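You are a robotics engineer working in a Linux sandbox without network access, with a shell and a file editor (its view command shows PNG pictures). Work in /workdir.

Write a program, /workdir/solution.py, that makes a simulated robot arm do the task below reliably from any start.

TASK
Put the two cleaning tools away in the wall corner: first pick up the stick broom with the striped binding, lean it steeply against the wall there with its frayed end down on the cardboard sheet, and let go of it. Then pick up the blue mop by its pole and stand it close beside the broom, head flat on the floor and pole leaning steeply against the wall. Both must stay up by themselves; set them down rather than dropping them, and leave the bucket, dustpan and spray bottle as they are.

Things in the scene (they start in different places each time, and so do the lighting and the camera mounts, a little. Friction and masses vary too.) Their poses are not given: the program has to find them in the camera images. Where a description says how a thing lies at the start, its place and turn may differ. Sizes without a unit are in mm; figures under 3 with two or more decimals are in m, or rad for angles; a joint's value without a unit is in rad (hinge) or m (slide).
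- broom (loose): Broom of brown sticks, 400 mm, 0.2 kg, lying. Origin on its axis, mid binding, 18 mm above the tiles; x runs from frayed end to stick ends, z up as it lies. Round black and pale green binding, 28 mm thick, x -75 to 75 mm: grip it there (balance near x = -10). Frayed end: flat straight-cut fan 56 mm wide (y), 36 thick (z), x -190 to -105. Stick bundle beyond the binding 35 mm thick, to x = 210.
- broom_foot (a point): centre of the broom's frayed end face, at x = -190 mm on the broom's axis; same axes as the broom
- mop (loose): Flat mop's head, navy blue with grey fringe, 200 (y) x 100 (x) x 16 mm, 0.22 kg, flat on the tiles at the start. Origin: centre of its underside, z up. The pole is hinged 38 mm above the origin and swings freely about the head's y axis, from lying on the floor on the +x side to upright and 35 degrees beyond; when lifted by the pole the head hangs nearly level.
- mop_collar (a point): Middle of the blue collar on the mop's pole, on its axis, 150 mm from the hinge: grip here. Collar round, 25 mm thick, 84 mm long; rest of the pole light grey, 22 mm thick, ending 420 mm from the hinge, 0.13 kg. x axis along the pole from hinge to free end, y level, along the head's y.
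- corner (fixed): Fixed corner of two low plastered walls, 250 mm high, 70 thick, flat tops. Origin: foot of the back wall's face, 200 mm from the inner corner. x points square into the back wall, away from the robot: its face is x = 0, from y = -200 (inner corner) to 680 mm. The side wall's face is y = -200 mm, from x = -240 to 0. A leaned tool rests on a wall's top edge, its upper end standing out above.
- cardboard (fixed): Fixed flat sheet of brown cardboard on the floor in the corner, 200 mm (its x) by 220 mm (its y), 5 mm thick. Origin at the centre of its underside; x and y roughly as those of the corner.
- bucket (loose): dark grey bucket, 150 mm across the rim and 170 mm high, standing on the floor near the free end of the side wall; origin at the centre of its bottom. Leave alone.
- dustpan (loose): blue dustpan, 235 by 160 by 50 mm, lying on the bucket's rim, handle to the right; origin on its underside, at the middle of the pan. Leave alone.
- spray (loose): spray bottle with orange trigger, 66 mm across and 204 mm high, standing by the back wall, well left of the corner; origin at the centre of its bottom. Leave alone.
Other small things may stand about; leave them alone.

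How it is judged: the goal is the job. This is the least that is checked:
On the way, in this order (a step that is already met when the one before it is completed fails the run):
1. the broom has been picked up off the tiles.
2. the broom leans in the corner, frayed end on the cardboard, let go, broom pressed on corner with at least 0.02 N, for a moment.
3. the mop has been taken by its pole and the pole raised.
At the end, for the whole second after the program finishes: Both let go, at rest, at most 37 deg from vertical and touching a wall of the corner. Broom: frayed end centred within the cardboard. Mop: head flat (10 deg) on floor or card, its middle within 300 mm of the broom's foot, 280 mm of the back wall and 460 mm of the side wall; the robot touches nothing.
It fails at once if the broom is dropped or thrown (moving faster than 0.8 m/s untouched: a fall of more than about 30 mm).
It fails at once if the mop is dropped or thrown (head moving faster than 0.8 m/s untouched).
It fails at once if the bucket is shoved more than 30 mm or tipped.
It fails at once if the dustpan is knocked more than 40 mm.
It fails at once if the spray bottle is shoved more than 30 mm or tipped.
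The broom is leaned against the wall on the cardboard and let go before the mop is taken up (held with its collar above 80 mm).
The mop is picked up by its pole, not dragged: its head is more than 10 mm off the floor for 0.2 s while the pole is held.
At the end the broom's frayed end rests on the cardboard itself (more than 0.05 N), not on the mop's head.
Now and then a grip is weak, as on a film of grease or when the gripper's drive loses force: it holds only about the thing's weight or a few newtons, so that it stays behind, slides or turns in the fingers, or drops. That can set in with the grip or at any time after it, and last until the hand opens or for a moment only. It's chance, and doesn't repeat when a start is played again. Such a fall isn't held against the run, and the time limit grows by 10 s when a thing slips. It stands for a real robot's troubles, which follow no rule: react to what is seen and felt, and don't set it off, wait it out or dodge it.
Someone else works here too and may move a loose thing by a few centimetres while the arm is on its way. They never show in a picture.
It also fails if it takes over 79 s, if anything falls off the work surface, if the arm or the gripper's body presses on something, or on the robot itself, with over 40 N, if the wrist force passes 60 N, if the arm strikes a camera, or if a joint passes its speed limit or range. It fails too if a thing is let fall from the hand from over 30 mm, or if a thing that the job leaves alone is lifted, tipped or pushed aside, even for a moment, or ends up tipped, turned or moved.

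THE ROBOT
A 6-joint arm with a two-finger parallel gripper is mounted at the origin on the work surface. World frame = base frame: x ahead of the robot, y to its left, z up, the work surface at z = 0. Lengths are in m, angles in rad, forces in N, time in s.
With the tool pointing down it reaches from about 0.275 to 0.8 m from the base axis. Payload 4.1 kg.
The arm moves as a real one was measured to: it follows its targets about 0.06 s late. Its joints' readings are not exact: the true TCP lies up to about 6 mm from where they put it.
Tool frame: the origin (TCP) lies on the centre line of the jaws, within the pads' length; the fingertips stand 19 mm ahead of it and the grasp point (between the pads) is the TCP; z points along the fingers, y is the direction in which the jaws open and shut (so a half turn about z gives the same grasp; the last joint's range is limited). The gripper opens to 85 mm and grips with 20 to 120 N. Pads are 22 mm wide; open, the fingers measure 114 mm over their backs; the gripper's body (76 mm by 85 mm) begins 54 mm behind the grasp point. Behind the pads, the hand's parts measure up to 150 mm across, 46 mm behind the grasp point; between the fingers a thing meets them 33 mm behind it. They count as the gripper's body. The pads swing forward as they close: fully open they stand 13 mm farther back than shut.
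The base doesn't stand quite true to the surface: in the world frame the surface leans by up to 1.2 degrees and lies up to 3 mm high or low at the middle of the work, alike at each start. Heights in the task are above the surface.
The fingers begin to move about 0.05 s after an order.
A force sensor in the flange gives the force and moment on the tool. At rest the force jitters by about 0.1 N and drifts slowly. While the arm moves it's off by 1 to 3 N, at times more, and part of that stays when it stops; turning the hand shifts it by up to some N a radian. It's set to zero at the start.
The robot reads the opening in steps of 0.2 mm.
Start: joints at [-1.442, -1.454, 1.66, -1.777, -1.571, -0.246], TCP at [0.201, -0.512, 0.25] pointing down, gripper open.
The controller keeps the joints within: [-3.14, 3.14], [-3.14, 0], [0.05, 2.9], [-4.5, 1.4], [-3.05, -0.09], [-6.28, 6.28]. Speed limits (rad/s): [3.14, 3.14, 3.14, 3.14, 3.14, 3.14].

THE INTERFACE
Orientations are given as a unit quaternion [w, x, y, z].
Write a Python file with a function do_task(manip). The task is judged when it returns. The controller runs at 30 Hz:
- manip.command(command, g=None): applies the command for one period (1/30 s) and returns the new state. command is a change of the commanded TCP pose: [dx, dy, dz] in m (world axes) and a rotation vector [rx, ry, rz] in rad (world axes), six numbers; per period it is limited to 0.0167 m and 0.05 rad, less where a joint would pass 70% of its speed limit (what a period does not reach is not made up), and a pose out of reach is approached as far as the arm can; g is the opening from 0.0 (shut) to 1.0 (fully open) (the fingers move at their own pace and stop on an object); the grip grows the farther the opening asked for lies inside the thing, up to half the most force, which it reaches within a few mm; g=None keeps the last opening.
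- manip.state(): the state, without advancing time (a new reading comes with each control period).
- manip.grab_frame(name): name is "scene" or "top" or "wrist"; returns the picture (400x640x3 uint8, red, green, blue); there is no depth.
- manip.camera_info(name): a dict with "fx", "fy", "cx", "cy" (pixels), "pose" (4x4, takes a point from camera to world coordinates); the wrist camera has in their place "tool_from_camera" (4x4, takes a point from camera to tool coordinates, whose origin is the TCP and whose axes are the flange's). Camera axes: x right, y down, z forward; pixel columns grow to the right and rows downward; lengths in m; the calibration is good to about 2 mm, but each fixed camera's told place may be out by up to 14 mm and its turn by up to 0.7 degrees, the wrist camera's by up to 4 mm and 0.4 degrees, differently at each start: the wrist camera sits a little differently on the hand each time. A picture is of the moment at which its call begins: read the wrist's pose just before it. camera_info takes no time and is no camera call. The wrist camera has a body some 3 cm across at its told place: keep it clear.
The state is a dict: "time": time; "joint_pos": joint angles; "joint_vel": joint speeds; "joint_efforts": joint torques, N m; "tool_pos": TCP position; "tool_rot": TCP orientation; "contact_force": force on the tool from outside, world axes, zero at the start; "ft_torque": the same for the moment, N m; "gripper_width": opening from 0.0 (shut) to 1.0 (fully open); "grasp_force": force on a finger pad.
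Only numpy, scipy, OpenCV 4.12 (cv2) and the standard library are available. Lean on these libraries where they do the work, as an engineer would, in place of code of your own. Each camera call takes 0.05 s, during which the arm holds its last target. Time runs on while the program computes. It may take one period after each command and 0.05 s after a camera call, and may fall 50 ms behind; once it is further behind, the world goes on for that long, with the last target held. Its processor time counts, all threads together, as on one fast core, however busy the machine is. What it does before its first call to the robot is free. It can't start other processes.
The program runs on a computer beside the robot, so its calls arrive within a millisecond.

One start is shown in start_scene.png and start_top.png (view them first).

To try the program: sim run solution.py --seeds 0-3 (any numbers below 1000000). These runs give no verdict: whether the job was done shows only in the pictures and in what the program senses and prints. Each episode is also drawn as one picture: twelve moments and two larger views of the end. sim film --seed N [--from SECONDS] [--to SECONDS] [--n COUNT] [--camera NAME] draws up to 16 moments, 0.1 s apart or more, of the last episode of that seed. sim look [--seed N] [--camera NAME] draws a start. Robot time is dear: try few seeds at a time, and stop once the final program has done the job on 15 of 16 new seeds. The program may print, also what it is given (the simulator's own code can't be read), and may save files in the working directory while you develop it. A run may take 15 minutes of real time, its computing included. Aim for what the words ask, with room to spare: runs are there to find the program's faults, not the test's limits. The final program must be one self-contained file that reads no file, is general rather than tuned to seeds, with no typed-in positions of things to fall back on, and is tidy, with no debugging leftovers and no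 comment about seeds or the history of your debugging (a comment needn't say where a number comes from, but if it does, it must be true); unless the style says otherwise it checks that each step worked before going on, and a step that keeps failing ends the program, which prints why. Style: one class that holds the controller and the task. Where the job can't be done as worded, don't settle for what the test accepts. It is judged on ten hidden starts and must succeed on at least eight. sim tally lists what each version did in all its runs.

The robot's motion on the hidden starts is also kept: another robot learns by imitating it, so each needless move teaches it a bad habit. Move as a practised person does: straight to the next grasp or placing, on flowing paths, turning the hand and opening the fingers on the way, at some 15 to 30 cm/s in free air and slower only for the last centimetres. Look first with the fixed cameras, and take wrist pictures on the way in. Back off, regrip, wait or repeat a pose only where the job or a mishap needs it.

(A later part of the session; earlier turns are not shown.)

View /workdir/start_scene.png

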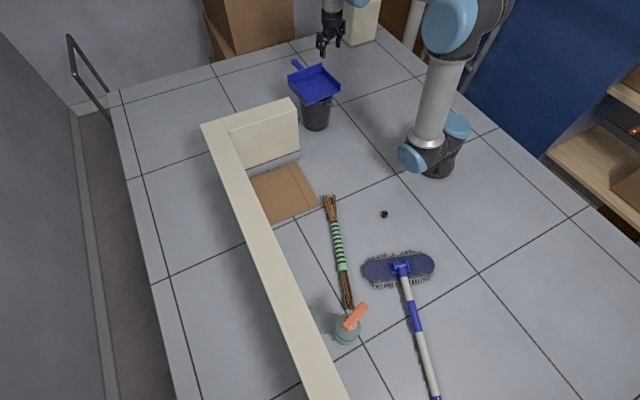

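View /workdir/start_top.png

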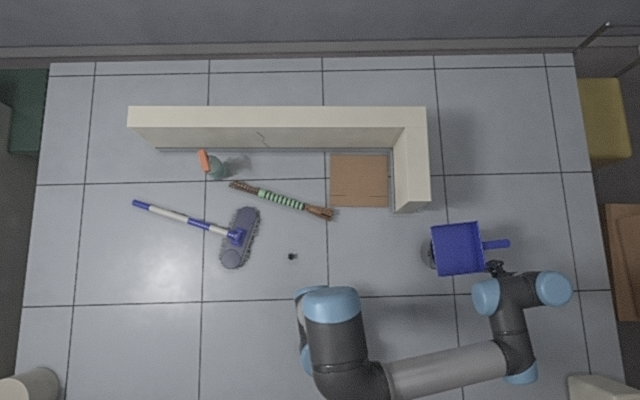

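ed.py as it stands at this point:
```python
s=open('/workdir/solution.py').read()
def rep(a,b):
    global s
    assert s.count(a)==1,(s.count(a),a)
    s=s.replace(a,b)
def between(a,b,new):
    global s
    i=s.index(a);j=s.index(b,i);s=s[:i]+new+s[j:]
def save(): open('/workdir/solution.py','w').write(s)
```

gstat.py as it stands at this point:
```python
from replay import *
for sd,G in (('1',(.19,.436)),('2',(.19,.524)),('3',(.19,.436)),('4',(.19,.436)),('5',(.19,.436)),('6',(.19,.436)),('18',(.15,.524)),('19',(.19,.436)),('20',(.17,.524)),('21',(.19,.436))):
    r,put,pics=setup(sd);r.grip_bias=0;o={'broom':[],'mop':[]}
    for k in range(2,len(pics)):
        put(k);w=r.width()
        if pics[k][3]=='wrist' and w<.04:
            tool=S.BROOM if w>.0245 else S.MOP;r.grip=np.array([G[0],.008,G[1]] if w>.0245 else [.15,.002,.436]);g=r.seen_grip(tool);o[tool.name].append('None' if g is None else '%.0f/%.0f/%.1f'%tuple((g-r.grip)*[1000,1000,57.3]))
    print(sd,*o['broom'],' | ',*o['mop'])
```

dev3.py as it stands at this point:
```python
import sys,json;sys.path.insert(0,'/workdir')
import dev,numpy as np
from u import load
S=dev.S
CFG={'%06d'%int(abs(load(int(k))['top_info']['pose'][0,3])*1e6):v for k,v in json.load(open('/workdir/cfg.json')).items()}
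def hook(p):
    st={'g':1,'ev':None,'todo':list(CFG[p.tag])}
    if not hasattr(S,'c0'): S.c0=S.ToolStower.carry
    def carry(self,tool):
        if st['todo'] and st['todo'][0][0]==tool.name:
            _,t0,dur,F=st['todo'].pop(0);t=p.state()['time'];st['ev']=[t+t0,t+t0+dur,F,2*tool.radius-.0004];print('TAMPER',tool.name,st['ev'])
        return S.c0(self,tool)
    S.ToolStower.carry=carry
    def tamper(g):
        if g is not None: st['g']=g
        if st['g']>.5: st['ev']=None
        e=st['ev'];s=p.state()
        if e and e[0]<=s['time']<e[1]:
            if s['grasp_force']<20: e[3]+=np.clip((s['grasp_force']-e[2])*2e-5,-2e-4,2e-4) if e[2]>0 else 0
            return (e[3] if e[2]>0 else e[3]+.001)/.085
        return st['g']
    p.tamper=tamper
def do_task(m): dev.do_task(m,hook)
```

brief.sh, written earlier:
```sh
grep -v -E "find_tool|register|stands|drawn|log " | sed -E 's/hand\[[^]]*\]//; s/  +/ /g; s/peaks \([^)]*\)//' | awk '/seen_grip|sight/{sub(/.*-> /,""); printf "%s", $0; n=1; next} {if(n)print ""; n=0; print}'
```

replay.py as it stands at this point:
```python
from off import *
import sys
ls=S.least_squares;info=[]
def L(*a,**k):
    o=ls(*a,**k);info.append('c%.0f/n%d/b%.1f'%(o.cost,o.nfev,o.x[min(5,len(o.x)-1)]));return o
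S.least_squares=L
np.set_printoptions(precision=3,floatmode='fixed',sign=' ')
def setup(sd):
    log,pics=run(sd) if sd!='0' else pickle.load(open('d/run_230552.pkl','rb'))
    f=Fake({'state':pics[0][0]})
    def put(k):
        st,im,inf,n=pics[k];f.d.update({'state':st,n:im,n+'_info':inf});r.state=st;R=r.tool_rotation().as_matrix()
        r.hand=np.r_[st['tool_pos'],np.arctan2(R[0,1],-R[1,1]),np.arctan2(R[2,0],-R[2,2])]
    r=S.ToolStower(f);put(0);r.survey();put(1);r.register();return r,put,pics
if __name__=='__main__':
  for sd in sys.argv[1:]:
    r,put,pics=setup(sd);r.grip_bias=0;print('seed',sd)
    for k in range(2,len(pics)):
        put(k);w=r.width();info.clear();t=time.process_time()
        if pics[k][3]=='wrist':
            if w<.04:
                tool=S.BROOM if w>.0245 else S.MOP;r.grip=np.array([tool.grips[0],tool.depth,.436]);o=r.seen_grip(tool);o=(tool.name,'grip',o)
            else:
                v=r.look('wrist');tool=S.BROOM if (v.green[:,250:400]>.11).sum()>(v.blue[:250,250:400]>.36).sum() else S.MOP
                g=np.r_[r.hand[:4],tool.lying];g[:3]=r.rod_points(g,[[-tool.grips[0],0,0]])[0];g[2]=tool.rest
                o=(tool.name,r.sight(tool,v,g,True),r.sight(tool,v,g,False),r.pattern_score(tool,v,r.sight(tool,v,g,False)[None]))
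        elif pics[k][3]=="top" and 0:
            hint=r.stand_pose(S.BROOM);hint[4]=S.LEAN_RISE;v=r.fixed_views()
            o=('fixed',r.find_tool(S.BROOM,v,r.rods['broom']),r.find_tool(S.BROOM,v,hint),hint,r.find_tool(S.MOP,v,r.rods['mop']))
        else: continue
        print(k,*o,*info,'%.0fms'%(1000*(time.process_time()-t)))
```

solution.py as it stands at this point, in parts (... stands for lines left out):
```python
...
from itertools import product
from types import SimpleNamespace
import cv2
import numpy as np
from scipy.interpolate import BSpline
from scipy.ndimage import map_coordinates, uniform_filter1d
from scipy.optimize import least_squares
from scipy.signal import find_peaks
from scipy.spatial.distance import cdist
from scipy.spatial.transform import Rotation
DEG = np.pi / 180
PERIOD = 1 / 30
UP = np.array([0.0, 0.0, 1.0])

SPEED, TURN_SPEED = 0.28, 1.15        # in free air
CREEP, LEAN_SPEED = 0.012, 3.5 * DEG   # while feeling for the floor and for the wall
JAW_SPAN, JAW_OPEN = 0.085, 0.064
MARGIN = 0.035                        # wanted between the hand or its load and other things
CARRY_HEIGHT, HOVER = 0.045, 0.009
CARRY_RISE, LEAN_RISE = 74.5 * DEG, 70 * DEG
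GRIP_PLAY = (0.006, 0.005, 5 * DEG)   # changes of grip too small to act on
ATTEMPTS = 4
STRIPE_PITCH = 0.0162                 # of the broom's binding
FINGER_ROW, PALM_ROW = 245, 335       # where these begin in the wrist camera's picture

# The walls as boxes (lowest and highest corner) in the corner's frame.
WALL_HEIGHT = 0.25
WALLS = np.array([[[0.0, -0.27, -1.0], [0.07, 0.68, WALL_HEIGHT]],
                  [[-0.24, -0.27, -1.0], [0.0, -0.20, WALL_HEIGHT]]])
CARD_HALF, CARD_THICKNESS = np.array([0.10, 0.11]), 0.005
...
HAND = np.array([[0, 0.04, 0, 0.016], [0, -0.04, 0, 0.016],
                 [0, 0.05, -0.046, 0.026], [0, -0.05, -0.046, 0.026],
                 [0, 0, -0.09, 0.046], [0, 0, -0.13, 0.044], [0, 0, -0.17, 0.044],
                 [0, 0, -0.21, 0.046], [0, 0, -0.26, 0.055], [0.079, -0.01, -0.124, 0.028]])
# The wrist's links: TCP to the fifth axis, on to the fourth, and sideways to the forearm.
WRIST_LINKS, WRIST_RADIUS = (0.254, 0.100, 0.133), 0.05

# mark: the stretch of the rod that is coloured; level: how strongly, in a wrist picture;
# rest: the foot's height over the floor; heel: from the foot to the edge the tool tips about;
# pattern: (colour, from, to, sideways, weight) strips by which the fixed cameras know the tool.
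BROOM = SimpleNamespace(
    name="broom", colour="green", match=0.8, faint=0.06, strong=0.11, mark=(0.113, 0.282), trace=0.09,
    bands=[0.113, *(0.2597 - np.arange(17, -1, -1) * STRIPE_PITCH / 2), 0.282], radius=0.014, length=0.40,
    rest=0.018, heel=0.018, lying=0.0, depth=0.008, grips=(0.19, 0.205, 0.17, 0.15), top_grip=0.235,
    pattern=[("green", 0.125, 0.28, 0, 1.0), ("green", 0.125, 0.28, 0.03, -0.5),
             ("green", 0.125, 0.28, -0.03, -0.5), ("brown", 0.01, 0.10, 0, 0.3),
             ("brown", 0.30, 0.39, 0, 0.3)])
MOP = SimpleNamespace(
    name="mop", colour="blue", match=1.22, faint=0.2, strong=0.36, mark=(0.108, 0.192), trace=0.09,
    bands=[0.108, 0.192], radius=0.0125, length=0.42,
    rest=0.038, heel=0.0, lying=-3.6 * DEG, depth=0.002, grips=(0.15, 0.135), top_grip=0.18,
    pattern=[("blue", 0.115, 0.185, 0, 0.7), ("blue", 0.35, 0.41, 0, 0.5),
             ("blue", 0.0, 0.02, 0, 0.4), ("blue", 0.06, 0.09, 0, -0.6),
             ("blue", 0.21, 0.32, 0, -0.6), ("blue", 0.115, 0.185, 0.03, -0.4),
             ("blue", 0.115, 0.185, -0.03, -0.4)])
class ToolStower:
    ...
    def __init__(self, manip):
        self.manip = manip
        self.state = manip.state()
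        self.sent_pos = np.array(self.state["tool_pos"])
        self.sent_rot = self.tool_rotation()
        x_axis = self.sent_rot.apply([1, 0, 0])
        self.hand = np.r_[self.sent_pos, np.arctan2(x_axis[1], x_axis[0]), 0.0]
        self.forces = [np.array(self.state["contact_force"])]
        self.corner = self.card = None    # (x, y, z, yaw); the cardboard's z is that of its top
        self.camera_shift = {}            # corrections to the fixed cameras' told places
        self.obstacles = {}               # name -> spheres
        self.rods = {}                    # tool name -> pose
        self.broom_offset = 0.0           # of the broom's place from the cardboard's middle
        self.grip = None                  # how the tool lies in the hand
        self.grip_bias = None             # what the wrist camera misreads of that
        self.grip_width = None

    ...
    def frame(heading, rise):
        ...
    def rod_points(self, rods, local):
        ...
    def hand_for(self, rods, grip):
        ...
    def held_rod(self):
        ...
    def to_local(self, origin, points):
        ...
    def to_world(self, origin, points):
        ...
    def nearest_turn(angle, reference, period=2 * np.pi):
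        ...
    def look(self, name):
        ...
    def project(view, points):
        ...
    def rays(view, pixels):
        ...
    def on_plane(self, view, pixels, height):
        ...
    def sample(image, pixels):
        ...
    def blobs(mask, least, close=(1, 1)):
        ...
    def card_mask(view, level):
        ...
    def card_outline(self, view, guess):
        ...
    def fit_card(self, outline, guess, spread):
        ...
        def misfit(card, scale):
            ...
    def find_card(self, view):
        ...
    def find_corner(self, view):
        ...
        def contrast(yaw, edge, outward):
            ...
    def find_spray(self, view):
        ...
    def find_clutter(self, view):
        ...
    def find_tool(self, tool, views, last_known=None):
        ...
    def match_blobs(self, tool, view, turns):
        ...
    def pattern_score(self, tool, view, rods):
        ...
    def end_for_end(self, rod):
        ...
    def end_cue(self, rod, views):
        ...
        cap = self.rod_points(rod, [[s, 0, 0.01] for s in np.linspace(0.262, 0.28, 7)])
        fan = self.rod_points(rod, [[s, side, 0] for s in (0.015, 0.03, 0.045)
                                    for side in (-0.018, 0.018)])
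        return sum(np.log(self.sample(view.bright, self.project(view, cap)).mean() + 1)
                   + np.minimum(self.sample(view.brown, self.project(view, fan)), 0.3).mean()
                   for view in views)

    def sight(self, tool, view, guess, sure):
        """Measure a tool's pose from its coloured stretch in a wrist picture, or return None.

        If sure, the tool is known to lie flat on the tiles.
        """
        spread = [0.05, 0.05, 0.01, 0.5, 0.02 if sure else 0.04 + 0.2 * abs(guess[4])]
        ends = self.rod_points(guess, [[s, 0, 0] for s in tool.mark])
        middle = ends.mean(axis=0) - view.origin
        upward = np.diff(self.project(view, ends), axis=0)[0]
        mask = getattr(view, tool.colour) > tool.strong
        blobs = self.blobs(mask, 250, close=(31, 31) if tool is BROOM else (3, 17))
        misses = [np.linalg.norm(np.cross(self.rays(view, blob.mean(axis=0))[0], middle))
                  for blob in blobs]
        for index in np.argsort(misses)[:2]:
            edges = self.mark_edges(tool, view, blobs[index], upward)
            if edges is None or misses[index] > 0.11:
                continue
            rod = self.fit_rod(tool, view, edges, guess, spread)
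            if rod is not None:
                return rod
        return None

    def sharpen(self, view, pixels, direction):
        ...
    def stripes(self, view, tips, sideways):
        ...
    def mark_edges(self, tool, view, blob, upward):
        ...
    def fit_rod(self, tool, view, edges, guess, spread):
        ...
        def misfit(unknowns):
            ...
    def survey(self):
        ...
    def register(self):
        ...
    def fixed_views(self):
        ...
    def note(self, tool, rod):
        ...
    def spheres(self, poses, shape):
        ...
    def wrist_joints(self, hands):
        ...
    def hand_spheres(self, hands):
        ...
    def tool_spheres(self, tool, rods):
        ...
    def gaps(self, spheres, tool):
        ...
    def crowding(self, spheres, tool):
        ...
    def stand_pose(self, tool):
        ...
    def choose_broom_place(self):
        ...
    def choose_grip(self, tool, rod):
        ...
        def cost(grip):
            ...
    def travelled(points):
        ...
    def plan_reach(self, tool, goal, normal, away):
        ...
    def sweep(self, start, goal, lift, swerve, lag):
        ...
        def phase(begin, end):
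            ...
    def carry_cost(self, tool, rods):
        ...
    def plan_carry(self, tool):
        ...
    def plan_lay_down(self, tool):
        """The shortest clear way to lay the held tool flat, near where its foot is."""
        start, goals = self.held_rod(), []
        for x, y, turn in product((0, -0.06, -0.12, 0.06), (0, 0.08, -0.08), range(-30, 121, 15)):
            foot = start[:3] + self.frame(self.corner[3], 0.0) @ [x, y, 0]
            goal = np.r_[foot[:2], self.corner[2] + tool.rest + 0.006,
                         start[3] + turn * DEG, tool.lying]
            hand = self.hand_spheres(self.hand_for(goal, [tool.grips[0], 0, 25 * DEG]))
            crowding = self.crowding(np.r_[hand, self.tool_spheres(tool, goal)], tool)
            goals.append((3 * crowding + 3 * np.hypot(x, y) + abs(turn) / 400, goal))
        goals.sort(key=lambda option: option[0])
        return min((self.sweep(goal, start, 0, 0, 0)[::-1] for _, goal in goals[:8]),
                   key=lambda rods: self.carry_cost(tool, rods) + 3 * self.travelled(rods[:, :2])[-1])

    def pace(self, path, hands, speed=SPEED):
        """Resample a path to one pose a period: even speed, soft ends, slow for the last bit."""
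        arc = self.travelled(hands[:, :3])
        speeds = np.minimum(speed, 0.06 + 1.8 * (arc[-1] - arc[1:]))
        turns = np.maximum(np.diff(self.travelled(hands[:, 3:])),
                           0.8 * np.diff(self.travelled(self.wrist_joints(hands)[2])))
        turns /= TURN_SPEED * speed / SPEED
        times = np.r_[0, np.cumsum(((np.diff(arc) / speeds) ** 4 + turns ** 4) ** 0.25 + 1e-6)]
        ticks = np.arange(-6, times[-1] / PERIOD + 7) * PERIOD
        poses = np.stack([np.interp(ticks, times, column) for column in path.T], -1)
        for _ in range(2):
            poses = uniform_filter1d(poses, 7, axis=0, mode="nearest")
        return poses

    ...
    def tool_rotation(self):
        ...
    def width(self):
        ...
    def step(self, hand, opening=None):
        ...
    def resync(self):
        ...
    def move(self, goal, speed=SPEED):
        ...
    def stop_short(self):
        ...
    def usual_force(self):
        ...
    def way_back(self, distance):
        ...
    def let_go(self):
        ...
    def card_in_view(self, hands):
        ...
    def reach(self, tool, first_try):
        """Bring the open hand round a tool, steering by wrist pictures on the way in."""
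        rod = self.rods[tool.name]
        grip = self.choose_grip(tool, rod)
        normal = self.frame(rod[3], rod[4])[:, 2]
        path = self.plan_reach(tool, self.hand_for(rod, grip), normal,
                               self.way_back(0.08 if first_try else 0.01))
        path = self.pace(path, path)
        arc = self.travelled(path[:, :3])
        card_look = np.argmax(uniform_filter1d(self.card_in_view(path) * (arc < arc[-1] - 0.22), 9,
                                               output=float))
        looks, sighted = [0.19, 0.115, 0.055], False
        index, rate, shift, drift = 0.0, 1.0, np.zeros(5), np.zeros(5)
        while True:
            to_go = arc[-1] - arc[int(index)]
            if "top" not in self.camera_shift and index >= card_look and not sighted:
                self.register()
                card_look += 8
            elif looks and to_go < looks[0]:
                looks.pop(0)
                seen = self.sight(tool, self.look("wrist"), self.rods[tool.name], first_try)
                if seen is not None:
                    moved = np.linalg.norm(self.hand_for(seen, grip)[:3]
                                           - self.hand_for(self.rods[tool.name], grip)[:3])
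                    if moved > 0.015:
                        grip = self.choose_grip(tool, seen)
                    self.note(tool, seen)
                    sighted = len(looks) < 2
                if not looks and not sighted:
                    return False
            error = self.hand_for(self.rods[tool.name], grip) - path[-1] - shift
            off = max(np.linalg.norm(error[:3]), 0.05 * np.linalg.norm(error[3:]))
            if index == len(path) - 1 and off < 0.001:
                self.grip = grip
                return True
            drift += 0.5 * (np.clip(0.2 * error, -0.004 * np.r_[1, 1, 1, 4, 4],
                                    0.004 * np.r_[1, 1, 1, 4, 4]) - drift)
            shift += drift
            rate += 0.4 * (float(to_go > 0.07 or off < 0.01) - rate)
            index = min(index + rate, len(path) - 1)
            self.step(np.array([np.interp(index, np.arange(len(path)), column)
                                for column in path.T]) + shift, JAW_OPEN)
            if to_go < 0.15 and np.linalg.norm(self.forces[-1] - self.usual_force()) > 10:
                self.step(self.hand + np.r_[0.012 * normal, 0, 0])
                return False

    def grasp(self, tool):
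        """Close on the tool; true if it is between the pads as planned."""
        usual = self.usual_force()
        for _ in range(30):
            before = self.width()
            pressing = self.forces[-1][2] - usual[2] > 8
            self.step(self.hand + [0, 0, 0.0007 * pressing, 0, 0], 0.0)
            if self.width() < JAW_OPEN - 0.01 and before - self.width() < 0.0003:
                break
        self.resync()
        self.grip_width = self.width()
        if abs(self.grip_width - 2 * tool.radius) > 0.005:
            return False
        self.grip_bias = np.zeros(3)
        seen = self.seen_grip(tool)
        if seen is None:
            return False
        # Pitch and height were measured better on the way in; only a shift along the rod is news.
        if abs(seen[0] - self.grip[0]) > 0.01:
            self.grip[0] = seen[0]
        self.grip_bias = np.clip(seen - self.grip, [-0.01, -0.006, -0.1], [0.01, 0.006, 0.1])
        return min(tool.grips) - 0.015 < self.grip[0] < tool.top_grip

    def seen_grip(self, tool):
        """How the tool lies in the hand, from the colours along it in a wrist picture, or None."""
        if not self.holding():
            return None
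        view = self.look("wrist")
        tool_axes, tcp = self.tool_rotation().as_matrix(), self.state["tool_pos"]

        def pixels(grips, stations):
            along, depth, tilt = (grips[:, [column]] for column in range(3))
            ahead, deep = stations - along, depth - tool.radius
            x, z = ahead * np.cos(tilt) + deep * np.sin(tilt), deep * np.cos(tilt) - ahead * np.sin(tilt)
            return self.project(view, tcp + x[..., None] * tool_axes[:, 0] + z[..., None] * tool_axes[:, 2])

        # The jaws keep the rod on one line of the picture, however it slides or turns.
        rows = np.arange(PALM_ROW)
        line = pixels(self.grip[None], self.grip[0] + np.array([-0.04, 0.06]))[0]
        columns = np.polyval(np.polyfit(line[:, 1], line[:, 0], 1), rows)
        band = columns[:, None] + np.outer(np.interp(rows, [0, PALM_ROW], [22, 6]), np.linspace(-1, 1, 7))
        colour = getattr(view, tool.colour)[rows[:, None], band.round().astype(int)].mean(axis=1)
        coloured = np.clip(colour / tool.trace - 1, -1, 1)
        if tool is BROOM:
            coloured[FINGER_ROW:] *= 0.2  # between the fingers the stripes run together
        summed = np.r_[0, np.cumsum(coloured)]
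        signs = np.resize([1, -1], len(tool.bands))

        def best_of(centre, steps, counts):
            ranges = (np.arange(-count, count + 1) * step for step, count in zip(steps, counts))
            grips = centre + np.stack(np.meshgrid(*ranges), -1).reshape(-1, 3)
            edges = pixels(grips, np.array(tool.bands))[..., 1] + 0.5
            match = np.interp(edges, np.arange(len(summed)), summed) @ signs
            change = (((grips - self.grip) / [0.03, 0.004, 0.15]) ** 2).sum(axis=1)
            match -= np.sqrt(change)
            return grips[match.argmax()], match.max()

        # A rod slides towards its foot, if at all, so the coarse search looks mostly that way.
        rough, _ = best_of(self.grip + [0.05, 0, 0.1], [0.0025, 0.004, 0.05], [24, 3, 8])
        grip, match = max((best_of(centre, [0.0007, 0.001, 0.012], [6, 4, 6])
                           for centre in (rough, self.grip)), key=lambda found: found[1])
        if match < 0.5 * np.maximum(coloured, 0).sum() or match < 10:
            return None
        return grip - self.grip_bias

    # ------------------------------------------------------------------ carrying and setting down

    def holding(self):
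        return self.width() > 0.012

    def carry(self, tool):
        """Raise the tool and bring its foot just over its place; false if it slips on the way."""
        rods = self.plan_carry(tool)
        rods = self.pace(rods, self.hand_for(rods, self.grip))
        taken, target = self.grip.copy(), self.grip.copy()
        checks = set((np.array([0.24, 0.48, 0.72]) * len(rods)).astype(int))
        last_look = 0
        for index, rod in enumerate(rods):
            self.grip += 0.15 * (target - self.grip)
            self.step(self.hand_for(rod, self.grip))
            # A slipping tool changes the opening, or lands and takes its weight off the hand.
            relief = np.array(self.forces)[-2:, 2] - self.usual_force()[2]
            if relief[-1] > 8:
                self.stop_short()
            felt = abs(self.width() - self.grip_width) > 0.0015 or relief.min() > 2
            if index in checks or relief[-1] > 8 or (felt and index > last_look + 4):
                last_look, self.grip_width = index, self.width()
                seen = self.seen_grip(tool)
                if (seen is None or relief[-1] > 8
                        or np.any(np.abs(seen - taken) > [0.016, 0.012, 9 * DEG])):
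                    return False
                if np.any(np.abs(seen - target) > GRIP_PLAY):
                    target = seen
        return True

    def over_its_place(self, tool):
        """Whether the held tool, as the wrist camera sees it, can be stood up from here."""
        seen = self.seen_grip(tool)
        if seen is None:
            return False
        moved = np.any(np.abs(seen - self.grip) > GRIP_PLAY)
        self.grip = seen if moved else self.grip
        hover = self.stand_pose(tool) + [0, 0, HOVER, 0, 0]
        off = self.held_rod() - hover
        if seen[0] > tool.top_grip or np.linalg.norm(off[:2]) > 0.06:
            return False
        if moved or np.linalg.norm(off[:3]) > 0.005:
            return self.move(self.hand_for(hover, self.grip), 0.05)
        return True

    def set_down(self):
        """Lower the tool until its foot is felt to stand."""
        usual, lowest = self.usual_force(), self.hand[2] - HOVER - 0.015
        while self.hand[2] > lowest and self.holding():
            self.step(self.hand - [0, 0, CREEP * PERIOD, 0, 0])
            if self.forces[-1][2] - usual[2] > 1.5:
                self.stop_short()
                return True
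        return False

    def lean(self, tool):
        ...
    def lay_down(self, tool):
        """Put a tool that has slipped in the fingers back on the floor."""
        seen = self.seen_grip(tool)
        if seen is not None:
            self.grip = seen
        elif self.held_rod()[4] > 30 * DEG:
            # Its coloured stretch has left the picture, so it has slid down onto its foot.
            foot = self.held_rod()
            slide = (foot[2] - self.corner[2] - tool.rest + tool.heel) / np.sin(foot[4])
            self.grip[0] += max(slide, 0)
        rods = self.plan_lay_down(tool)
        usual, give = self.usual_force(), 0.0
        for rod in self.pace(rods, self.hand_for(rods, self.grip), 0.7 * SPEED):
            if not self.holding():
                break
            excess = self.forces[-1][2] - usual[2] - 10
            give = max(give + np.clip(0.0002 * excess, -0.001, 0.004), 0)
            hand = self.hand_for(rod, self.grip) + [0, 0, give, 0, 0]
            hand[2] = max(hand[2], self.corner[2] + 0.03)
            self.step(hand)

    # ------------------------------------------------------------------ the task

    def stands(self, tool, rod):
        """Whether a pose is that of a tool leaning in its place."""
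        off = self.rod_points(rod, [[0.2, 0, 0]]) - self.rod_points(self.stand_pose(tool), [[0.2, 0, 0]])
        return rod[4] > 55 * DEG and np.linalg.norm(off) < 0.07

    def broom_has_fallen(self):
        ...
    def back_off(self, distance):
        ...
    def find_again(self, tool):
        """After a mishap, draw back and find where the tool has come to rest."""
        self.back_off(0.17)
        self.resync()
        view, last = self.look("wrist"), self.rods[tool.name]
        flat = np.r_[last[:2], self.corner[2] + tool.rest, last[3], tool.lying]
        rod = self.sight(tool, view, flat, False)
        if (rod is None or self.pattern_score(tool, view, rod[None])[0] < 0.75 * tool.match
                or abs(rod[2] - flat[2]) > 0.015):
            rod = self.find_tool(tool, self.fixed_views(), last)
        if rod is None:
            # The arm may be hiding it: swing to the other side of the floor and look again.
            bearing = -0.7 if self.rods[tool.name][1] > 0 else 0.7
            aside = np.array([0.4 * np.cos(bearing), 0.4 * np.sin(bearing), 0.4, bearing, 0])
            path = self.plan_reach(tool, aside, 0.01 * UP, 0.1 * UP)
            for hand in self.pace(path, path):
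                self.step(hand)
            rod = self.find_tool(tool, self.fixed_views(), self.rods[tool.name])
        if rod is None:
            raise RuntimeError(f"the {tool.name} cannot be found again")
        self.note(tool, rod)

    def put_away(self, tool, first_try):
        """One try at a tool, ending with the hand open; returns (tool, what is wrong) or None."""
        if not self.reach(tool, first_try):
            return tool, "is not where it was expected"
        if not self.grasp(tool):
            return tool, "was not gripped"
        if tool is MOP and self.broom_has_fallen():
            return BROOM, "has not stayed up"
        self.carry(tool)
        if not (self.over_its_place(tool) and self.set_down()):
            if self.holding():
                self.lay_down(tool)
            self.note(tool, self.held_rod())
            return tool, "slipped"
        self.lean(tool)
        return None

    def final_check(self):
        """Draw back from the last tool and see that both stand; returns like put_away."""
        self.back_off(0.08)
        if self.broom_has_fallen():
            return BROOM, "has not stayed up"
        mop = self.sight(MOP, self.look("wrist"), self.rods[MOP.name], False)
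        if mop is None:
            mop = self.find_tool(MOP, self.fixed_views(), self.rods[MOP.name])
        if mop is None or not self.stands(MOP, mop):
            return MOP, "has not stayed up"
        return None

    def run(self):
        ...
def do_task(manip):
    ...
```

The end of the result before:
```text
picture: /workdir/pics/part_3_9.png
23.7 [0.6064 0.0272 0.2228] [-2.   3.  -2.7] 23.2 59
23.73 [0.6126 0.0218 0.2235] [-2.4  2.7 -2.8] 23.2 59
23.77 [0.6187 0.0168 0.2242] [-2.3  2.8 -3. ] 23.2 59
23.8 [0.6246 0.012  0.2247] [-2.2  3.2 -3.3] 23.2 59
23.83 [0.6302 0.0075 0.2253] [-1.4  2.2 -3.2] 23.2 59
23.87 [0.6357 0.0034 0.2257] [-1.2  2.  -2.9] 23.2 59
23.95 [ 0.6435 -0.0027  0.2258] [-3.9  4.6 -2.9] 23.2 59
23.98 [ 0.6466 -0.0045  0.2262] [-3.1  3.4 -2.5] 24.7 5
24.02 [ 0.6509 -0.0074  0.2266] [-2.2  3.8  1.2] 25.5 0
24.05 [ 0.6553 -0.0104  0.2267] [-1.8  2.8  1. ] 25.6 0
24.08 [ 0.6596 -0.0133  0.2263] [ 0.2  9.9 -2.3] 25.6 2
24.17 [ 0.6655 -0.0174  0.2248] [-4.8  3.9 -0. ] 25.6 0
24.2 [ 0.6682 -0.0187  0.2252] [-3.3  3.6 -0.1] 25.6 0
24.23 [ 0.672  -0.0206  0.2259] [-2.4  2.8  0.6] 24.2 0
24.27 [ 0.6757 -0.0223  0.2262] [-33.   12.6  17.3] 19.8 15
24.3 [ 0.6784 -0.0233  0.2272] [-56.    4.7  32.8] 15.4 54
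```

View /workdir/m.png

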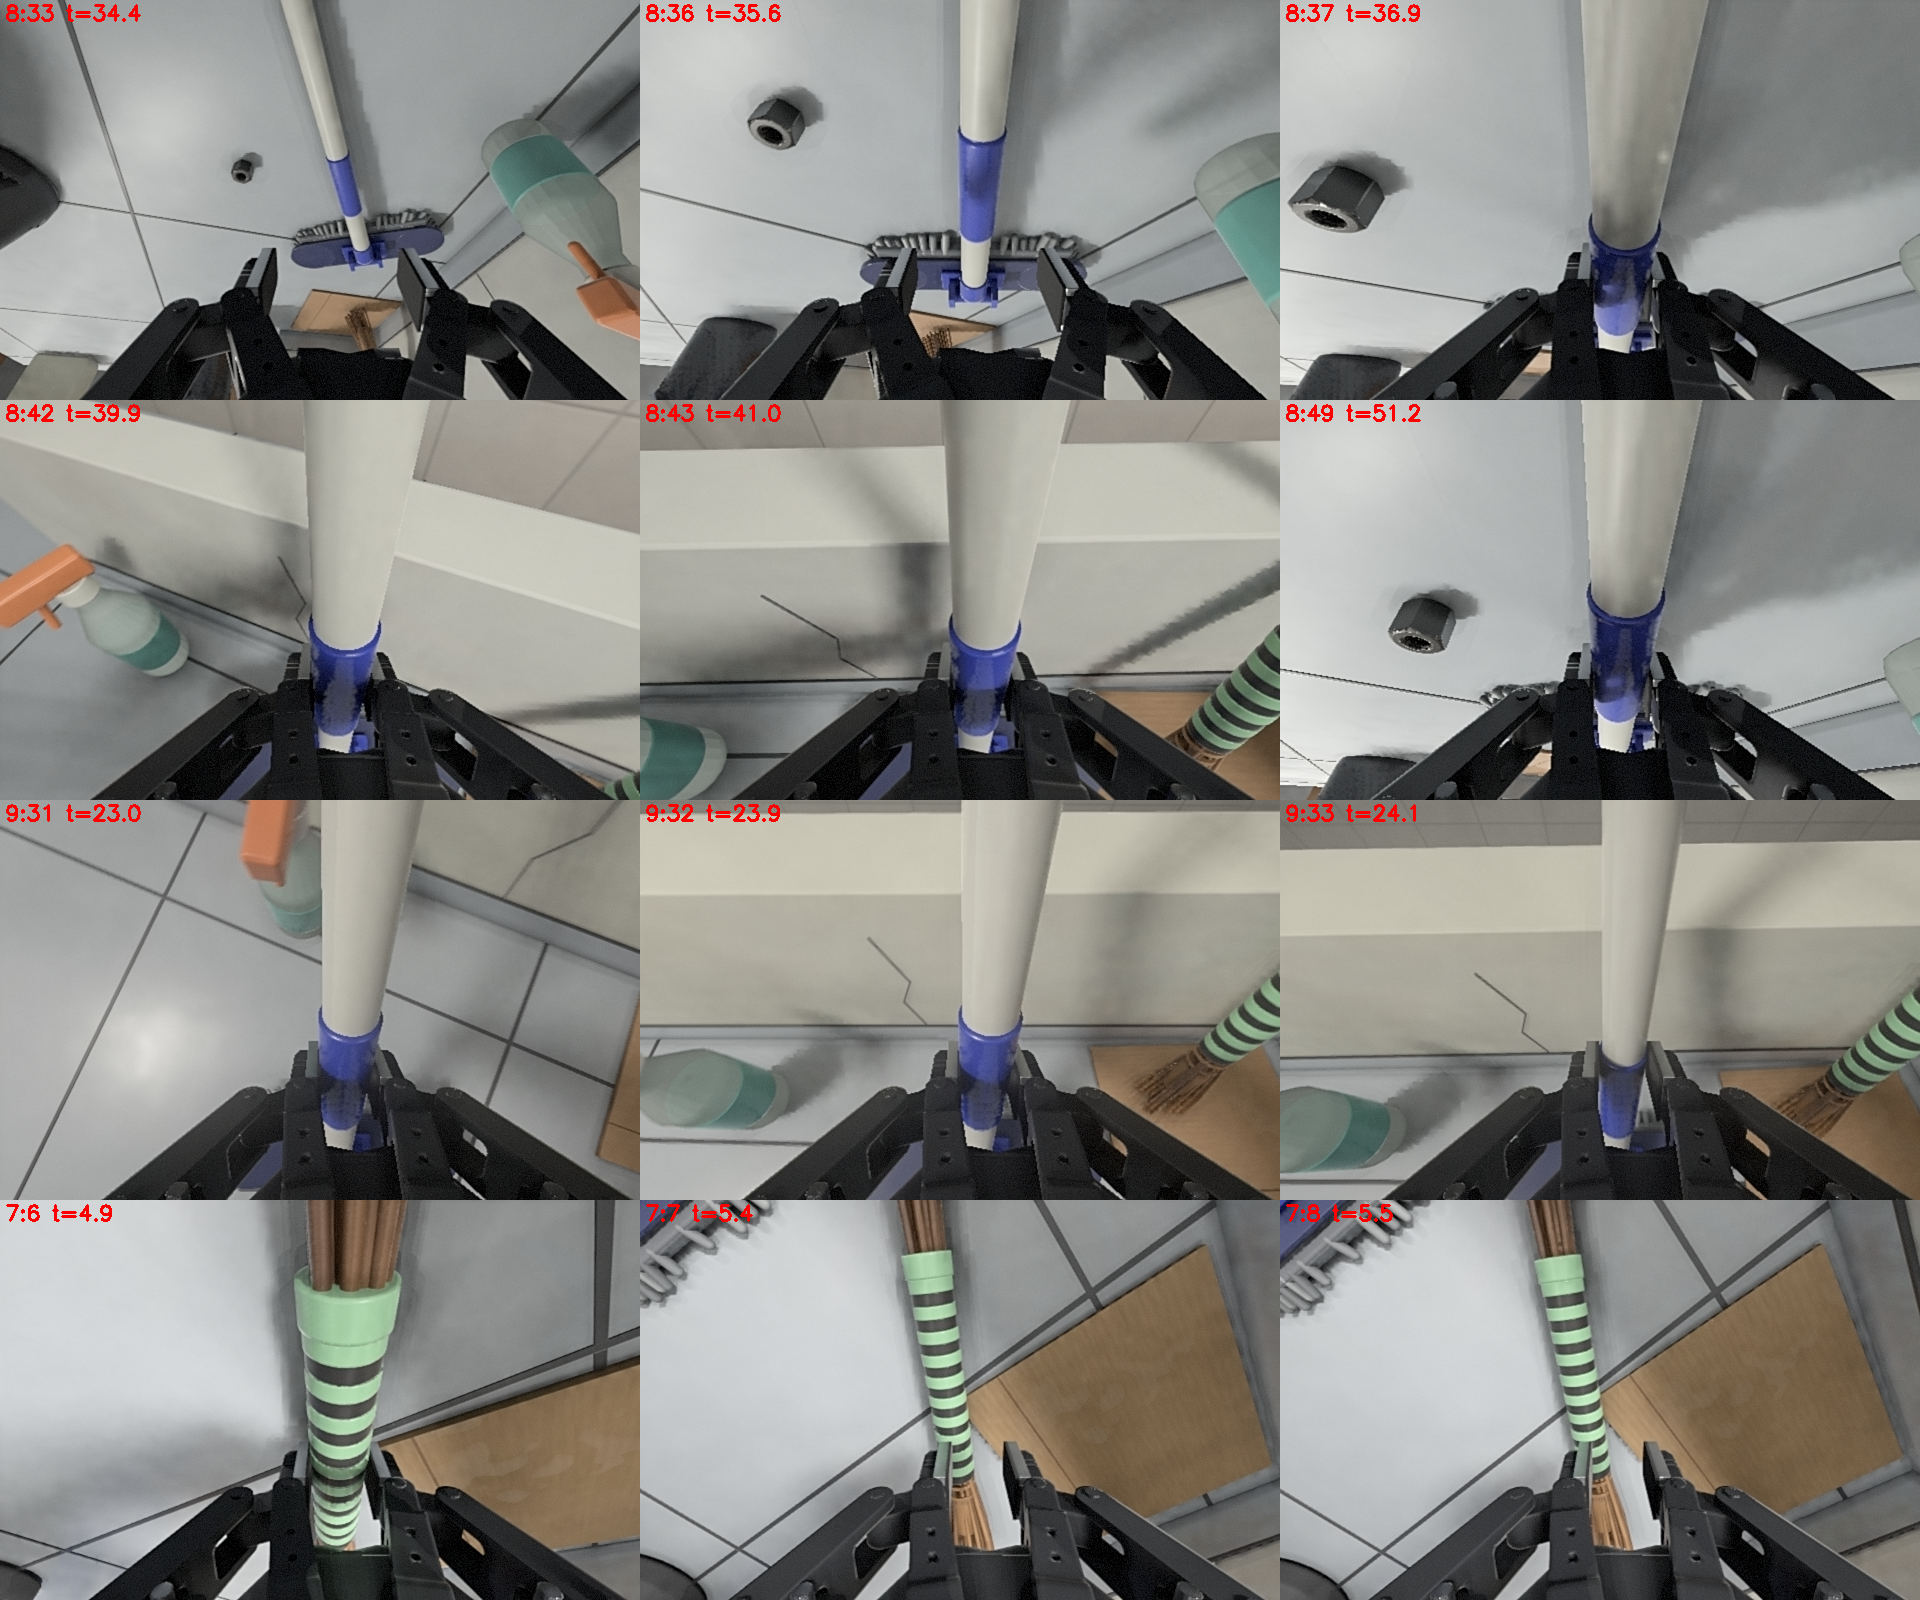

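```bash
cd /workdir; python3 - <<'E'
from ed import *
import ed
between("    def grasp(","    def lean(",'''    def grasp(self, tool):
        """Close on the tool; true if it is between the pads as planned."""
        usual = self.usual_force()
        for _ in range(30):
            before = self.width()
            pressing = self.forces[-1][2] - usual[2] > 8
            self.step(self.hand + [0, 0, 0.0007 * pressing, 0, 0], 0.0)
            if self.width() < JAW_OPEN - 0.01 and before - self.width() < 0.0003:
                break
        self.resync()
        if abs(self.width() - 2 * tool.radius) > 0.005:
            return False
        # The tool has not been lifted yet, so only its place along the fingers can be news.
        match = self.grip_matcher(tool)
        slid, quality = match(self.grip, (0.001, 0, 0), (25, 0, 0))
        if abs(slid[0] - self.grip[0]) > 0.008:
            self.grip = slid
        self.grip_bias = match(self.grip, *FINE_SEARCH)[0] - self.grip
        return quality > 0.5 and self.grip[0] < tool.top_grip

    def grip_matcher(self, tool):
        """Take a wrist picture; return a search for the grip that best explains its colours."""
        view = self.look("wrist")
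        tool_axes, tcp = self.tool_rotation().as_matrix(), self.state["tool_pos"]

        def pixels(grips, stations):
            along, depth, tilt = (grips[:, [column]] for column in range(3))
            ahead, deep = stations - along, depth - tool.radius
            x = ahead * np.cos(tilt) + deep * np.sin(tilt)
            z = deep * np.cos(tilt) - ahead * np.sin(tilt)
            return self.project(view, tcp + np.stack([x, 0 * x, z], -1) @ tool_axes.T)

        # The jaws keep the rod on one line of the picture, however it slides or turns.
        rows = np.arange(PALM_ROW)
        line = pixels(self.grip[None], self.grip[0] + np.array([-0.04, 0.06]))[0]
        columns = np.polyval(np.polyfit(line[:, 1], line[:, 0], 1), rows)
        band = columns[:, None] + np.outer(np.linspace(22, 6, PALM_ROW), np.linspace(-1, 1, 7))
        colour = getattr(view, tool.colour)[rows[:, None], band.round().astype(int)].mean(axis=1)
        coloured = np.clip(colour / 0.09 - 1, -1, 1)
        if tool is BROOM:
            coloured[FINGER_ROW:] *= 0.2  # between the fingers the stripes run together
        summed = np.r_[0, np.cumsum(coloured)]
        signs = np.resize([1, -1], len(tool.bands))

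        def match(centre, steps, counts):
            ranges = (np.arange(-count, count + 1) * step for step, count in zip(steps, counts))
            grips = centre + np.stack(np.meshgrid(*ranges), -1).reshape(-1, 3)
            edges = pixels(grips, np.array(tool.bands))[..., 1] + 0.5
            scores = np.interp(edges, np.arange(len(summed)), summed) @ signs
            scores -= np.linalg.norm((grips - self.grip) / [0.03, 0.004, 0.15], axis=1)
            return grips[scores.argmax()], scores.max() / max(np.maximum(coloured, 0).sum(), 20)

        return match

    def seen_grip(self, tool):
        """How the tool lies in the hand now, or None if that cannot be made out."""
        if not self.holding():
            return None
        match = self.grip_matcher(tool)
        # A rod slides towards its foot, if at all, so the coarse search looks mostly that way.
        rough, _ = match(self.grip + [0.05, 0.004, 0.1], (0.0025, 0.004, 0.05), (24, 3, 8))
        grip, quality = max((match(centre, *FINE_SEARCH) for centre in (rough, self.grip)),
                            key=lambda found: found[1])
        return grip - self.grip_bias if quality > 0.5 else None

    # ------------------------------------------------------------------ carrying and setting down

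    def holding(self):
        return self.width() > 0.012

    def carry(self, tool):
        """Raise the tool and bring its foot just over its place, but stop if it slips."""
        rods = self.plan_carry(tool)
        hands = self.hand_for(self.pace(rods, self.hand_for(rods, self.grip)), self.grip)
        checks = (np.array([0.22, 0.47, 0.72]) * len(hands)).astype(int)
        last_look, width = 0, self.width()
        for index, hand in enumerate(hands):
            self.step(hand)
            changes = np.array(self.forces[-2:]) - self.usual_force()
            if changes[-1, 2] > 8 or np.linalg.norm(changes[-1]) > 14 or not self.holding():
                self.stop_short()
                return
            # A slipping tool changes the opening, or lands and takes its weight off the hand.
            felt = abs(self.width() - width) > 0.0015 or changes[:, 2].min() > 2
            if index in checks or (felt and index > last_look + 4):
                last_look, width = index, self.width()
                seen = self.seen_grip(tool)
                if seen is None or np.any(np.abs(seen - self.grip) > 2 * GRIP_PLAY):
                    return

    def over_its_place(self, tool):
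        """Whether the held tool can be stood up from here; makes up for a small slip."""
        seen = self.seen_grip(tool)
        if seen is None:
            return False
        if np.any(np.abs(seen - self.grip) > GRIP_PLAY):
            self.grip = seen
        hover = self.stand_pose(tool) + [0, 0, HOVER, 0, 0]
        if seen[0] > tool.top_grip or np.linalg.norm((self.held_rod() - hover)[:2]) > 0.04:
            return False
        goal = self.hand_for(hover, self.grip)
        goal[2] = max(goal[2], self.hand[2])
        return np.linalg.norm(goal - self.hand) < 0.003 or self.move(goal, 0.05)

    def set_down(self, tool):
        """Lower the tool until its foot is felt to stand."""
        usual = self.usual_force()
        lowest = self.hand_for(self.stand_pose(tool), self.grip)[2] - 0.02
        while self.hand[2] > lowest and self.holding():
            self.step(self.hand - [0, 0, CREEP * PERIOD, 0, 0])
            if self.forces[-1][2] - usual[2] > 1.5:
                self.stop_short()
                return True
        return False

''')
rep("self.set_down()","self.set_down(tool)")
rep("        self.grip_width = None\n","")
rep("GRIP_PLAY = (0.006, 0.005, 5 * DEG)   # changes of grip too small to act on","GRIP_PLAY = np.array([0.005, 0.004, 3.5 * DEG])    # changes of grip too small to act on\nFINE_SEARCH = (0.0007, 0.001, 0.012), (8, 5, 6)    # step sizes and counts for a grip")
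rep("245, 335 ","245, 342 ")
ed.s=ed.s.replace("trace=0.09,\n","\n")
rep("def sight(self, tool, view, guess, sure):","def sight(self, tool, view, guess):")
rep('''or return None.

        If sure, the tool is known to lie flat on the tiles.
        """
        spread = [0.05, 0.05, 0.01, 0.5, 0.02 if sure else 0.04 + 0.2 * abs(guess[4])]
''','''or return None."""
        spread = [0.05, 0.05, 0.01, 0.5, 0.02 + 0.2 * abs(guess[4] - tool.lying)]
''')
rep('''self.sight(tool, self.look("wrist"), self.rods[tool.name], first_try)''','''self.sight(tool, self.look("wrist"), guess)''')
rep('''                looks.pop(0)
''','''                looks.pop(0)
                guess = self.rods[tool.name].copy()
                guess[[2, 4]] = rod[[2, 4]]
''')
rep('self.rods[MOP.name], False)','self.rods[MOP.name])');rep("view, flat, False)","view, flat)")
rep("def pace(self, path, hands, speed=SPEED):","def pace(self, path, hands, speed=SPEED, landing=False):")
rep('''        speeds = np.minimum(speed, 0.06 + 1.8 * (arc[-1] - arc[1:]))
''','''        to_go = arc[-1] - arc[1:]
        slowing = CREEP + 2.5 * np.maximum(to_go - 0.025, 0) if landing else 0.06 + 1.8 * to_go
        speeds = np.minimum(speed, slowing)
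''')
between("        rods = self.plan_lay_down(tool)\n","    # ------------------------------------------------------------------ the task",'''        hands = self.hand_for(self.plan_lay_down(tool), self.grip)
        hands[:, 2] = np.maximum(hands[:, 2], self.corner[2] + 0.03)
        usual, give = self.usual_force(), 0.0
        for hand in self.pace(hands, hands, 0.7 * SPEED, landing=True):
            if not self.holding():
                break
            # Yield upwards when the foot is pressed against the floor.
            excess = self.forces[-1][2] - usual[2] - 10
            give = max(give + np.clip(0.0002 * excess, -0.001, 0.004), 0)
            self.step(hand + [0, 0, give, 0, 0])
            if self.hand[2] < hands[-1, 2] + 0.025 and self.forces[-1][2] - self.usual_force()[2] > 5:
                self.stop_short()
                break

''')
rep("self.corner[2] + tool.rest + 0.006,","self.corner[2] + tool.rest + 0.003,")
rep('''        return rod[4] > 55 * DEG and np.linalg.norm(off) < 0.07
''','''        on_card = np.all(np.abs(self.to_local(self.card, rod[:3])[:2]) < CARD_HALF)
        return rod[4] > 55 * DEG and np.linalg.norm(off) < 0.07 and (on_card or tool is MOP)
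''')
save()
E
sed -i 's/r.sight(tool,v,g,True),r.sight(tool,v,g,False),r.pattern_score(tool,v,r.sight(tool,v,g,False)\[None\])/r.sight(tool,v,g)/' replay.py; python3 gstat.py; sim run dev3.py --seeds 7-9 | tee last.txt | sh brief.sh
```

```text
1 -2/-1/0.7 -2/-1/0.7 -2/-1/0.7 -2/-1/0.7 -2/-1/0.7 -4/-2/1.4 -3/-2/0.7  |  -2/0/-0.7 -1/0/0.0 -2/0/0.0 -2/0/-0.7 -2/0/-1.4 -2/0/-2.1
2 -6/-4/2.8 -6/-4/2.8 -5/-4/2.3 -8/-5/3.4 -6/-5/2.1  |  0/0/-1.4 0/0/-0.7 -1/0/-0.7 0/0/-1.4 0/0/-1.5
3 -4/-3/2.8 -4/-4/2.1 -4/-3/2.2 -5/-4/2.2 -5/-4/2.1  |  -1/0/-0.7 -1/0/0.0 -2/0/0.0 -1/0/-0.7 -1/0/-0.7
4 -3/-2/1.4 -4/-3/2.1 -4/-3/1.4 -4/-2/1.4 -6/-3/2.8  |  -1/0/0.0 -3/-1/0.7 -1/0/0.0 -1/0/-0.7 -1/0/-1.4
5 -2/-3/0.0 -5/-3/3.4 -5/-3/3.4 -2/-3/0.1 -2/-3/0.1  |  -1/0/-0.7 -1/0/0.0 -1/0/0.0 -1/0/-0.7 -1/0/-0.7
6 -3/-2/0.7 -4/-3/2.1 -4/-3/2.1 -3/-2/0.7 -3/-2/0.7  |  -1/0/-0.7 -1/0/0.0 -1/0/0.0 -1/0/-1.4 -1/0/-1.5
18 1/-1/-0.7 1/-1/-1.4 1/0/-0.7 0/-1/0.0 0/-1/0.0  | 
19 -2/-2/1.4 -3/-3/1.4 -3/-2/2.8 -3/-2/3.7 -5/-3/4.9  |  3/0/-2.2 4/0/-2.1 4/0/-2.1 3/0/-2.9 3/0/-2.9
20 -1/-1/0.7 -2/-1/0.7 -2/-1/1.4 -2/-1/1.5 -3/-2/1.4  |  -2/0/0.0 -2/0/0.7 -2/0/0.0 -2/0/-0.7 -2/0/-0.7
21 -3/-2/1.4 -5/-2/4.1 -5/-2/4.2 -5/-2/4.2 -4/-1/3.6  |  -1/0/-0.7 -1/0/0.0 -2/0/0.0 -1/0/-0.7 -1/0/-0.7
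seed 7: ran (37.51 s, 0.12 s of it while the program computed)
 : {'wrist_N': 22.96, 'joint_speed': 0.43}
 printed:
[ 0.3801 -0.1783 0.0181 1.0442 -0.001 ] [ 0.3792 -0.1795 0.0189 1.0357 -0.0035] [ 0.3793 -0.1791 0.0195 1.0325 -0.0015] 
 4.32 p4 reach broom -> True w63.9 gf0
 4.73 p5 grasp broom -> True w26.0 gf59 grip[0.19 0.008 0.4363] bias[-0.0028 -0.002 0.012 ]
 TAMPER broom [4.7333, 103.7333, 1.0, 0.0276]
[0.19 0.008 0.4363] None 
 5.43 p7 carry broom -> None w27.6 gf0
None 
 5.48 p8 over_its_place broom -> False 
None 
 7.26 p9 lay_down broom -> None w26.8 gf4
 The broom slipped; trying again.
[ 0.3755 -0.1769 0.0185 1.0543 -0.004 ] [ 0.3763 -0.1773 0.0181 1.0582 -0.0038] [ 0.3765 -0.1765 0.0188 1.0524 -0.0039] [ 0.3775 -0.1765 0.0191 1.0526 -0.0001] 
 10.93 p13 reach broom -> True w63.9 gf0
 11.34 p14 grasp broom -> True w26.0 gf59 grip[0.19 0.008 0.4363] bias[-0.0028 -0.002 0.012 ]
[0.1893 0.008 0.4603] [0.1864 0.008 0.5243] [0.1885 0.009 0.5003] 
 14.12 p17 carry broom -> None w25.8 gf61
[0.1871 0.008 0.5123] 
 15.01 p18 over_its_place broom -> True 
 15.51 p18 set_down broom -> True w25.8 gf61 over=6.5mm
 16.98 p18 lean broom -> None w25.8 gf62 rise=69.5
[ 0.4201 0.2072 0.0438 1.4335 -0.0634] [ 0.4215 0.2077 0.0444 1.436 -0.0697] [ 0.4198 0.2078 0.0444 1.4171 -0.0794] 
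 21.16 p21 reach mop -> True w63.9 gf0
 21.61 p22 grasp mop -> True w23.2 gf59 grip[0.15 0.002 0.4363] bias[-0.0035 -0.001 -0.012 ]
 TAMPER mop [21.7083, 120.70830000000001, 2.0, 0.0246]
[0.1514 0.003 0.4363] [0.1386 0.012 0.5603] 
 22.51 p26 carry mop -> None w24.7 gf0
[ 0.1386 -0.004 0.0763] 
 22.56 p27 over_its_place mop -> False 
[ 0.1335 -0.009 -0.1217] 
 24.84 p28 lay_down mop -> None w23.0 gf2
 The mop slipped; trying again.
[ 0.4197 0.2116 0.0434 1.3814 -0.0609] [ 0.4207 0.2121 0.0448 1.3862 -0.0622] [ 0.4205 0.2139 0.0448 1.3831 -0.069 ] [ 0.4194 0.2138 0.0446 1.3698 -0.0782] 
 28.77 p32 reach mop -> True w63.9 gf0
 29.23 p33 grasp mop -> True w23.2 gf59 grip[0.15 0.002 0.4363] bias[-0.0021 0. -0.024 ]
[0.1496 0.002 0.4603] [0.1493 0.002 0.4603] [0.1493 0.002 0.4483] 
 32.61 p38 carry mop -> None w23.2 gf59
[0.15 0.002 0.4363] 
 32.66 p39 over_its_place mop -> True 
 32.99 p39 set_down mop -> True w23.2 gf59 over=5.6mm
 34.66 p39 lean mop -> None w23.2 gf59 rise=68.8
[ 0.6014 0.0771 0.0404 -0.062 1.1918] 
 The broom and the mop stand against the wall.
seed 8: ran (39.93 s, 0.23 s of it while the program computed)
 : {'wrist_N': 6.98, 'joint_speed': 0.48}; upsets: ['broom was moved 16 mm at 2.5 s']
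 printed:
[ 0.3726 -0.3263 0.0167 1.1911 0.001 ] [ 0.3724 -0.3285 0.0164 1.1874 0.0049] [ 0.3719 -0.3288 0.0171 1.1849 0.0052] 
 4.14 p4 reach broom -> True w63.9 gf0
 4.56 p5 grasp broom -> True w26.0 gf59 grip[0.19 0.008 0.4363] bias[-0.0021 -0.002 0.012 ]
 TAMPER broom [6.1583000000000006, 105.1583, 0.7, 0.0276]
[0.1886 0.007 0.4483] [0.1886 0.007 0.4483] [0.1882 0.007 0.4603] [0.2152 0.02 0.4523] 
 6.66 p9 carry broom -> None w27.9 gf0
[0.2196 0.026 0.3863] 
 7.84 p10 over_its_place broom -> True 
 9.11 p10 set_down broom -> True w26.9 gf1 over=-5.1mm
 9.21 p10 lean broom -> None w26.8 gf2 rise=74.3
[ 0.4047 0.3455 0.0442 1.1236 -0.0632] [ 0.4046 0.3466 0.0445 1.1144 -0.0652] [ 0.4048 0.3472 0.0446 1.1114 -0.0672] 
 13.93 p13 reach mop -> True w63.9 gf0
 14.38 p14 grasp mop -> True w23.0 gf59 grip[0.15 0.002 0.4363] bias[-0.0021 0. -0.012 ]
 TAMPER mop [16.475, 115.475, 1.2, 0.0246]
[0.1517 0.003 0.4483] [0.1507 0.002 0.4483] [0.1507 0.002 0.4363] [0.1514 0.002 0.4363] [ 0.1365 -0.006 1.0203] 
 17.06 p21 carry mop -> None w25.0 gf0
[ 0.1365 -0.003 1.0203] 
 17.11 p22 over_its_place mop -> False 
[ 0.1565 -0.002 1.3203] 
 24.44 p23 lay_down mop -> None w20.0 gf0
 The mop slipped; trying again.
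[ 0.6035 -0.0724 0.0595 2.0941 -0.0529] [0.5594 0.0296 0.038 0.6935 1.0192] [0.5582 0.028 0.0394 0.7377 0.9986] [0.5551 0.0266 0.0347 0.7115 0.9678] 
 30.07 p29 reach mop -> True w63.9 gf0
 30.52 p30 grasp mop -> True w23.5 gf59 grip[0.159 0.002 0.4363] bias[ 0.0007 0. -0.024 ]
[0.159 0.002 0.4483] [0.1597 0.002 0.4363] [0.1597 0.002 0.4363] 
 33.13 p35 carry mop -> None w23.5 gf59
[0.1597 0.002 0.4363] 
 33.18 p36 over_its_place mop -> True 
 35.18 p36 set_down mop -> True w23.5 gf59 over=-14.5mm
 37.12 p36 lean mop -> None w23.5 gf59 rise=67.8
[ 0.5861 -0.066 0.0312 0.0073 1.2124] 
 The broom and the mop stand against the wall.
seed 9: stopped at 35.36 s: the force at the wrist passed 60 N (35.36 s, 0.2 s of it while the program computed)
 : {'wrist_N': 67.43, 'joint_speed': 0.51}; upsets: ['broom was moved 22 mm at 3.1 s']
 printed:
[ 0.5286 -0.1382 0.0177 1.5217 0.0001] [ 0.5271 -0.1399 0.0185 1.508 -0.0014] [ 0.5288 -0.1413 0.0199 1.5142 -0.0068] 
 4.74 p4 reach broom -> True w63.9 gf0
 5.16 p5 grasp broom -> True w26.0 gf59 grip[0.19 0.008 0.4363] bias[-0.0035 -0.004 0.036 ]
 TAMPER broom [7.3583, 7.6583, 0, 0.0276]
[0.1886 0.007 0.4483] [0.1885 0.007 0.4383] [0.1914 0.008 0.4363] None 
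 7.72 p9 carry broom -> None w28.6 gf0
None 
 7.78 p10 over_its_place broom -> False 
None 
 8.11 p11 lay_down broom -> None w7.9 gf0
 The broom slipped; trying again.
None [ 0.5894 -0.1708 0.0159 0.2732 1.0486] [ 0.5886 -0.1724 0.0215 0.2824 1.0227] [ 0.594 -0.171 0.0148 0.2779 1.0622] 
 12.24 p17 reach broom -> True w63.9 gf0
 12.66 p18 grasp broom -> True w26.1 gf59 grip[0.19 0.008 0.4363] bias[-0.0014 -0.005 0. ]
[0.2003 0.011 0.4243] 
 13.04 p19 carry broom -> None w25.8 gf60
[0.2003 0.011 0.4243] 
 13.09 p20 over_its_place broom -> False 
[0.2003 0.011 0.4243] 
 18.77 p21 lay_down broom -> None w25.8 gf62
 The broom slipped; trying again.
[ 0.5297 -0.2532 0.0236 1.5728 -0.0085] [ 0.5294 -0.2542 0.0236 1.5717 -0.0135] [ 0.5323 -0.2536 0.0232 1.586 -0.0114] [ 0.5324 -0.2538 0.0247 1.5841 -0.0146] 
 22.40 p25 reach broom -> True w63.9 gf0
 22.82 p26 grasp broom -> True w26.0 gf59 grip[0.19 0.008 0.4363] bias[-0.0042 -0.004 0.036 ]
[0.1899 0.008 0.4383] [0.1899 0.008 0.4383] [0.1914 0.009 0.4243] 
 25.83 p29 carry broom -> None w26.0 gf59
[0.1914 0.009 0.4243] 
 25.88 p30 over_its_place broom -> True 
 26.45 p30 set_down broom -> True w26.0 gf59 over=3.0mm
 27.35 p30 lean broom -> None w26.0 gf60 rise=71.5
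[ 0.407 0.262 0.0434 1.1425 -0.0643] [ 0.4067 0.2626 0.0429 1.1333 -0.0676] [ 0.4077 0.2612 0.0429 1.1373 -0.0742] 
 31.80 p33 reach mop -> True w63.9 gf0
 32.25 p34 grasp mop -> True w23.2 gf59 grip[0.15 0.002 0.4363] bias[ 0.0007 0. -0.024 ]
 TAMPER mop [34.95, 35.25, 0, 0.0246]
[0.15 0.002 0.4483] [0.15 0.002 0.4483] [0.1499 0.002 0.4363] [0.1524 0.002 0.4363] 
3 run
```

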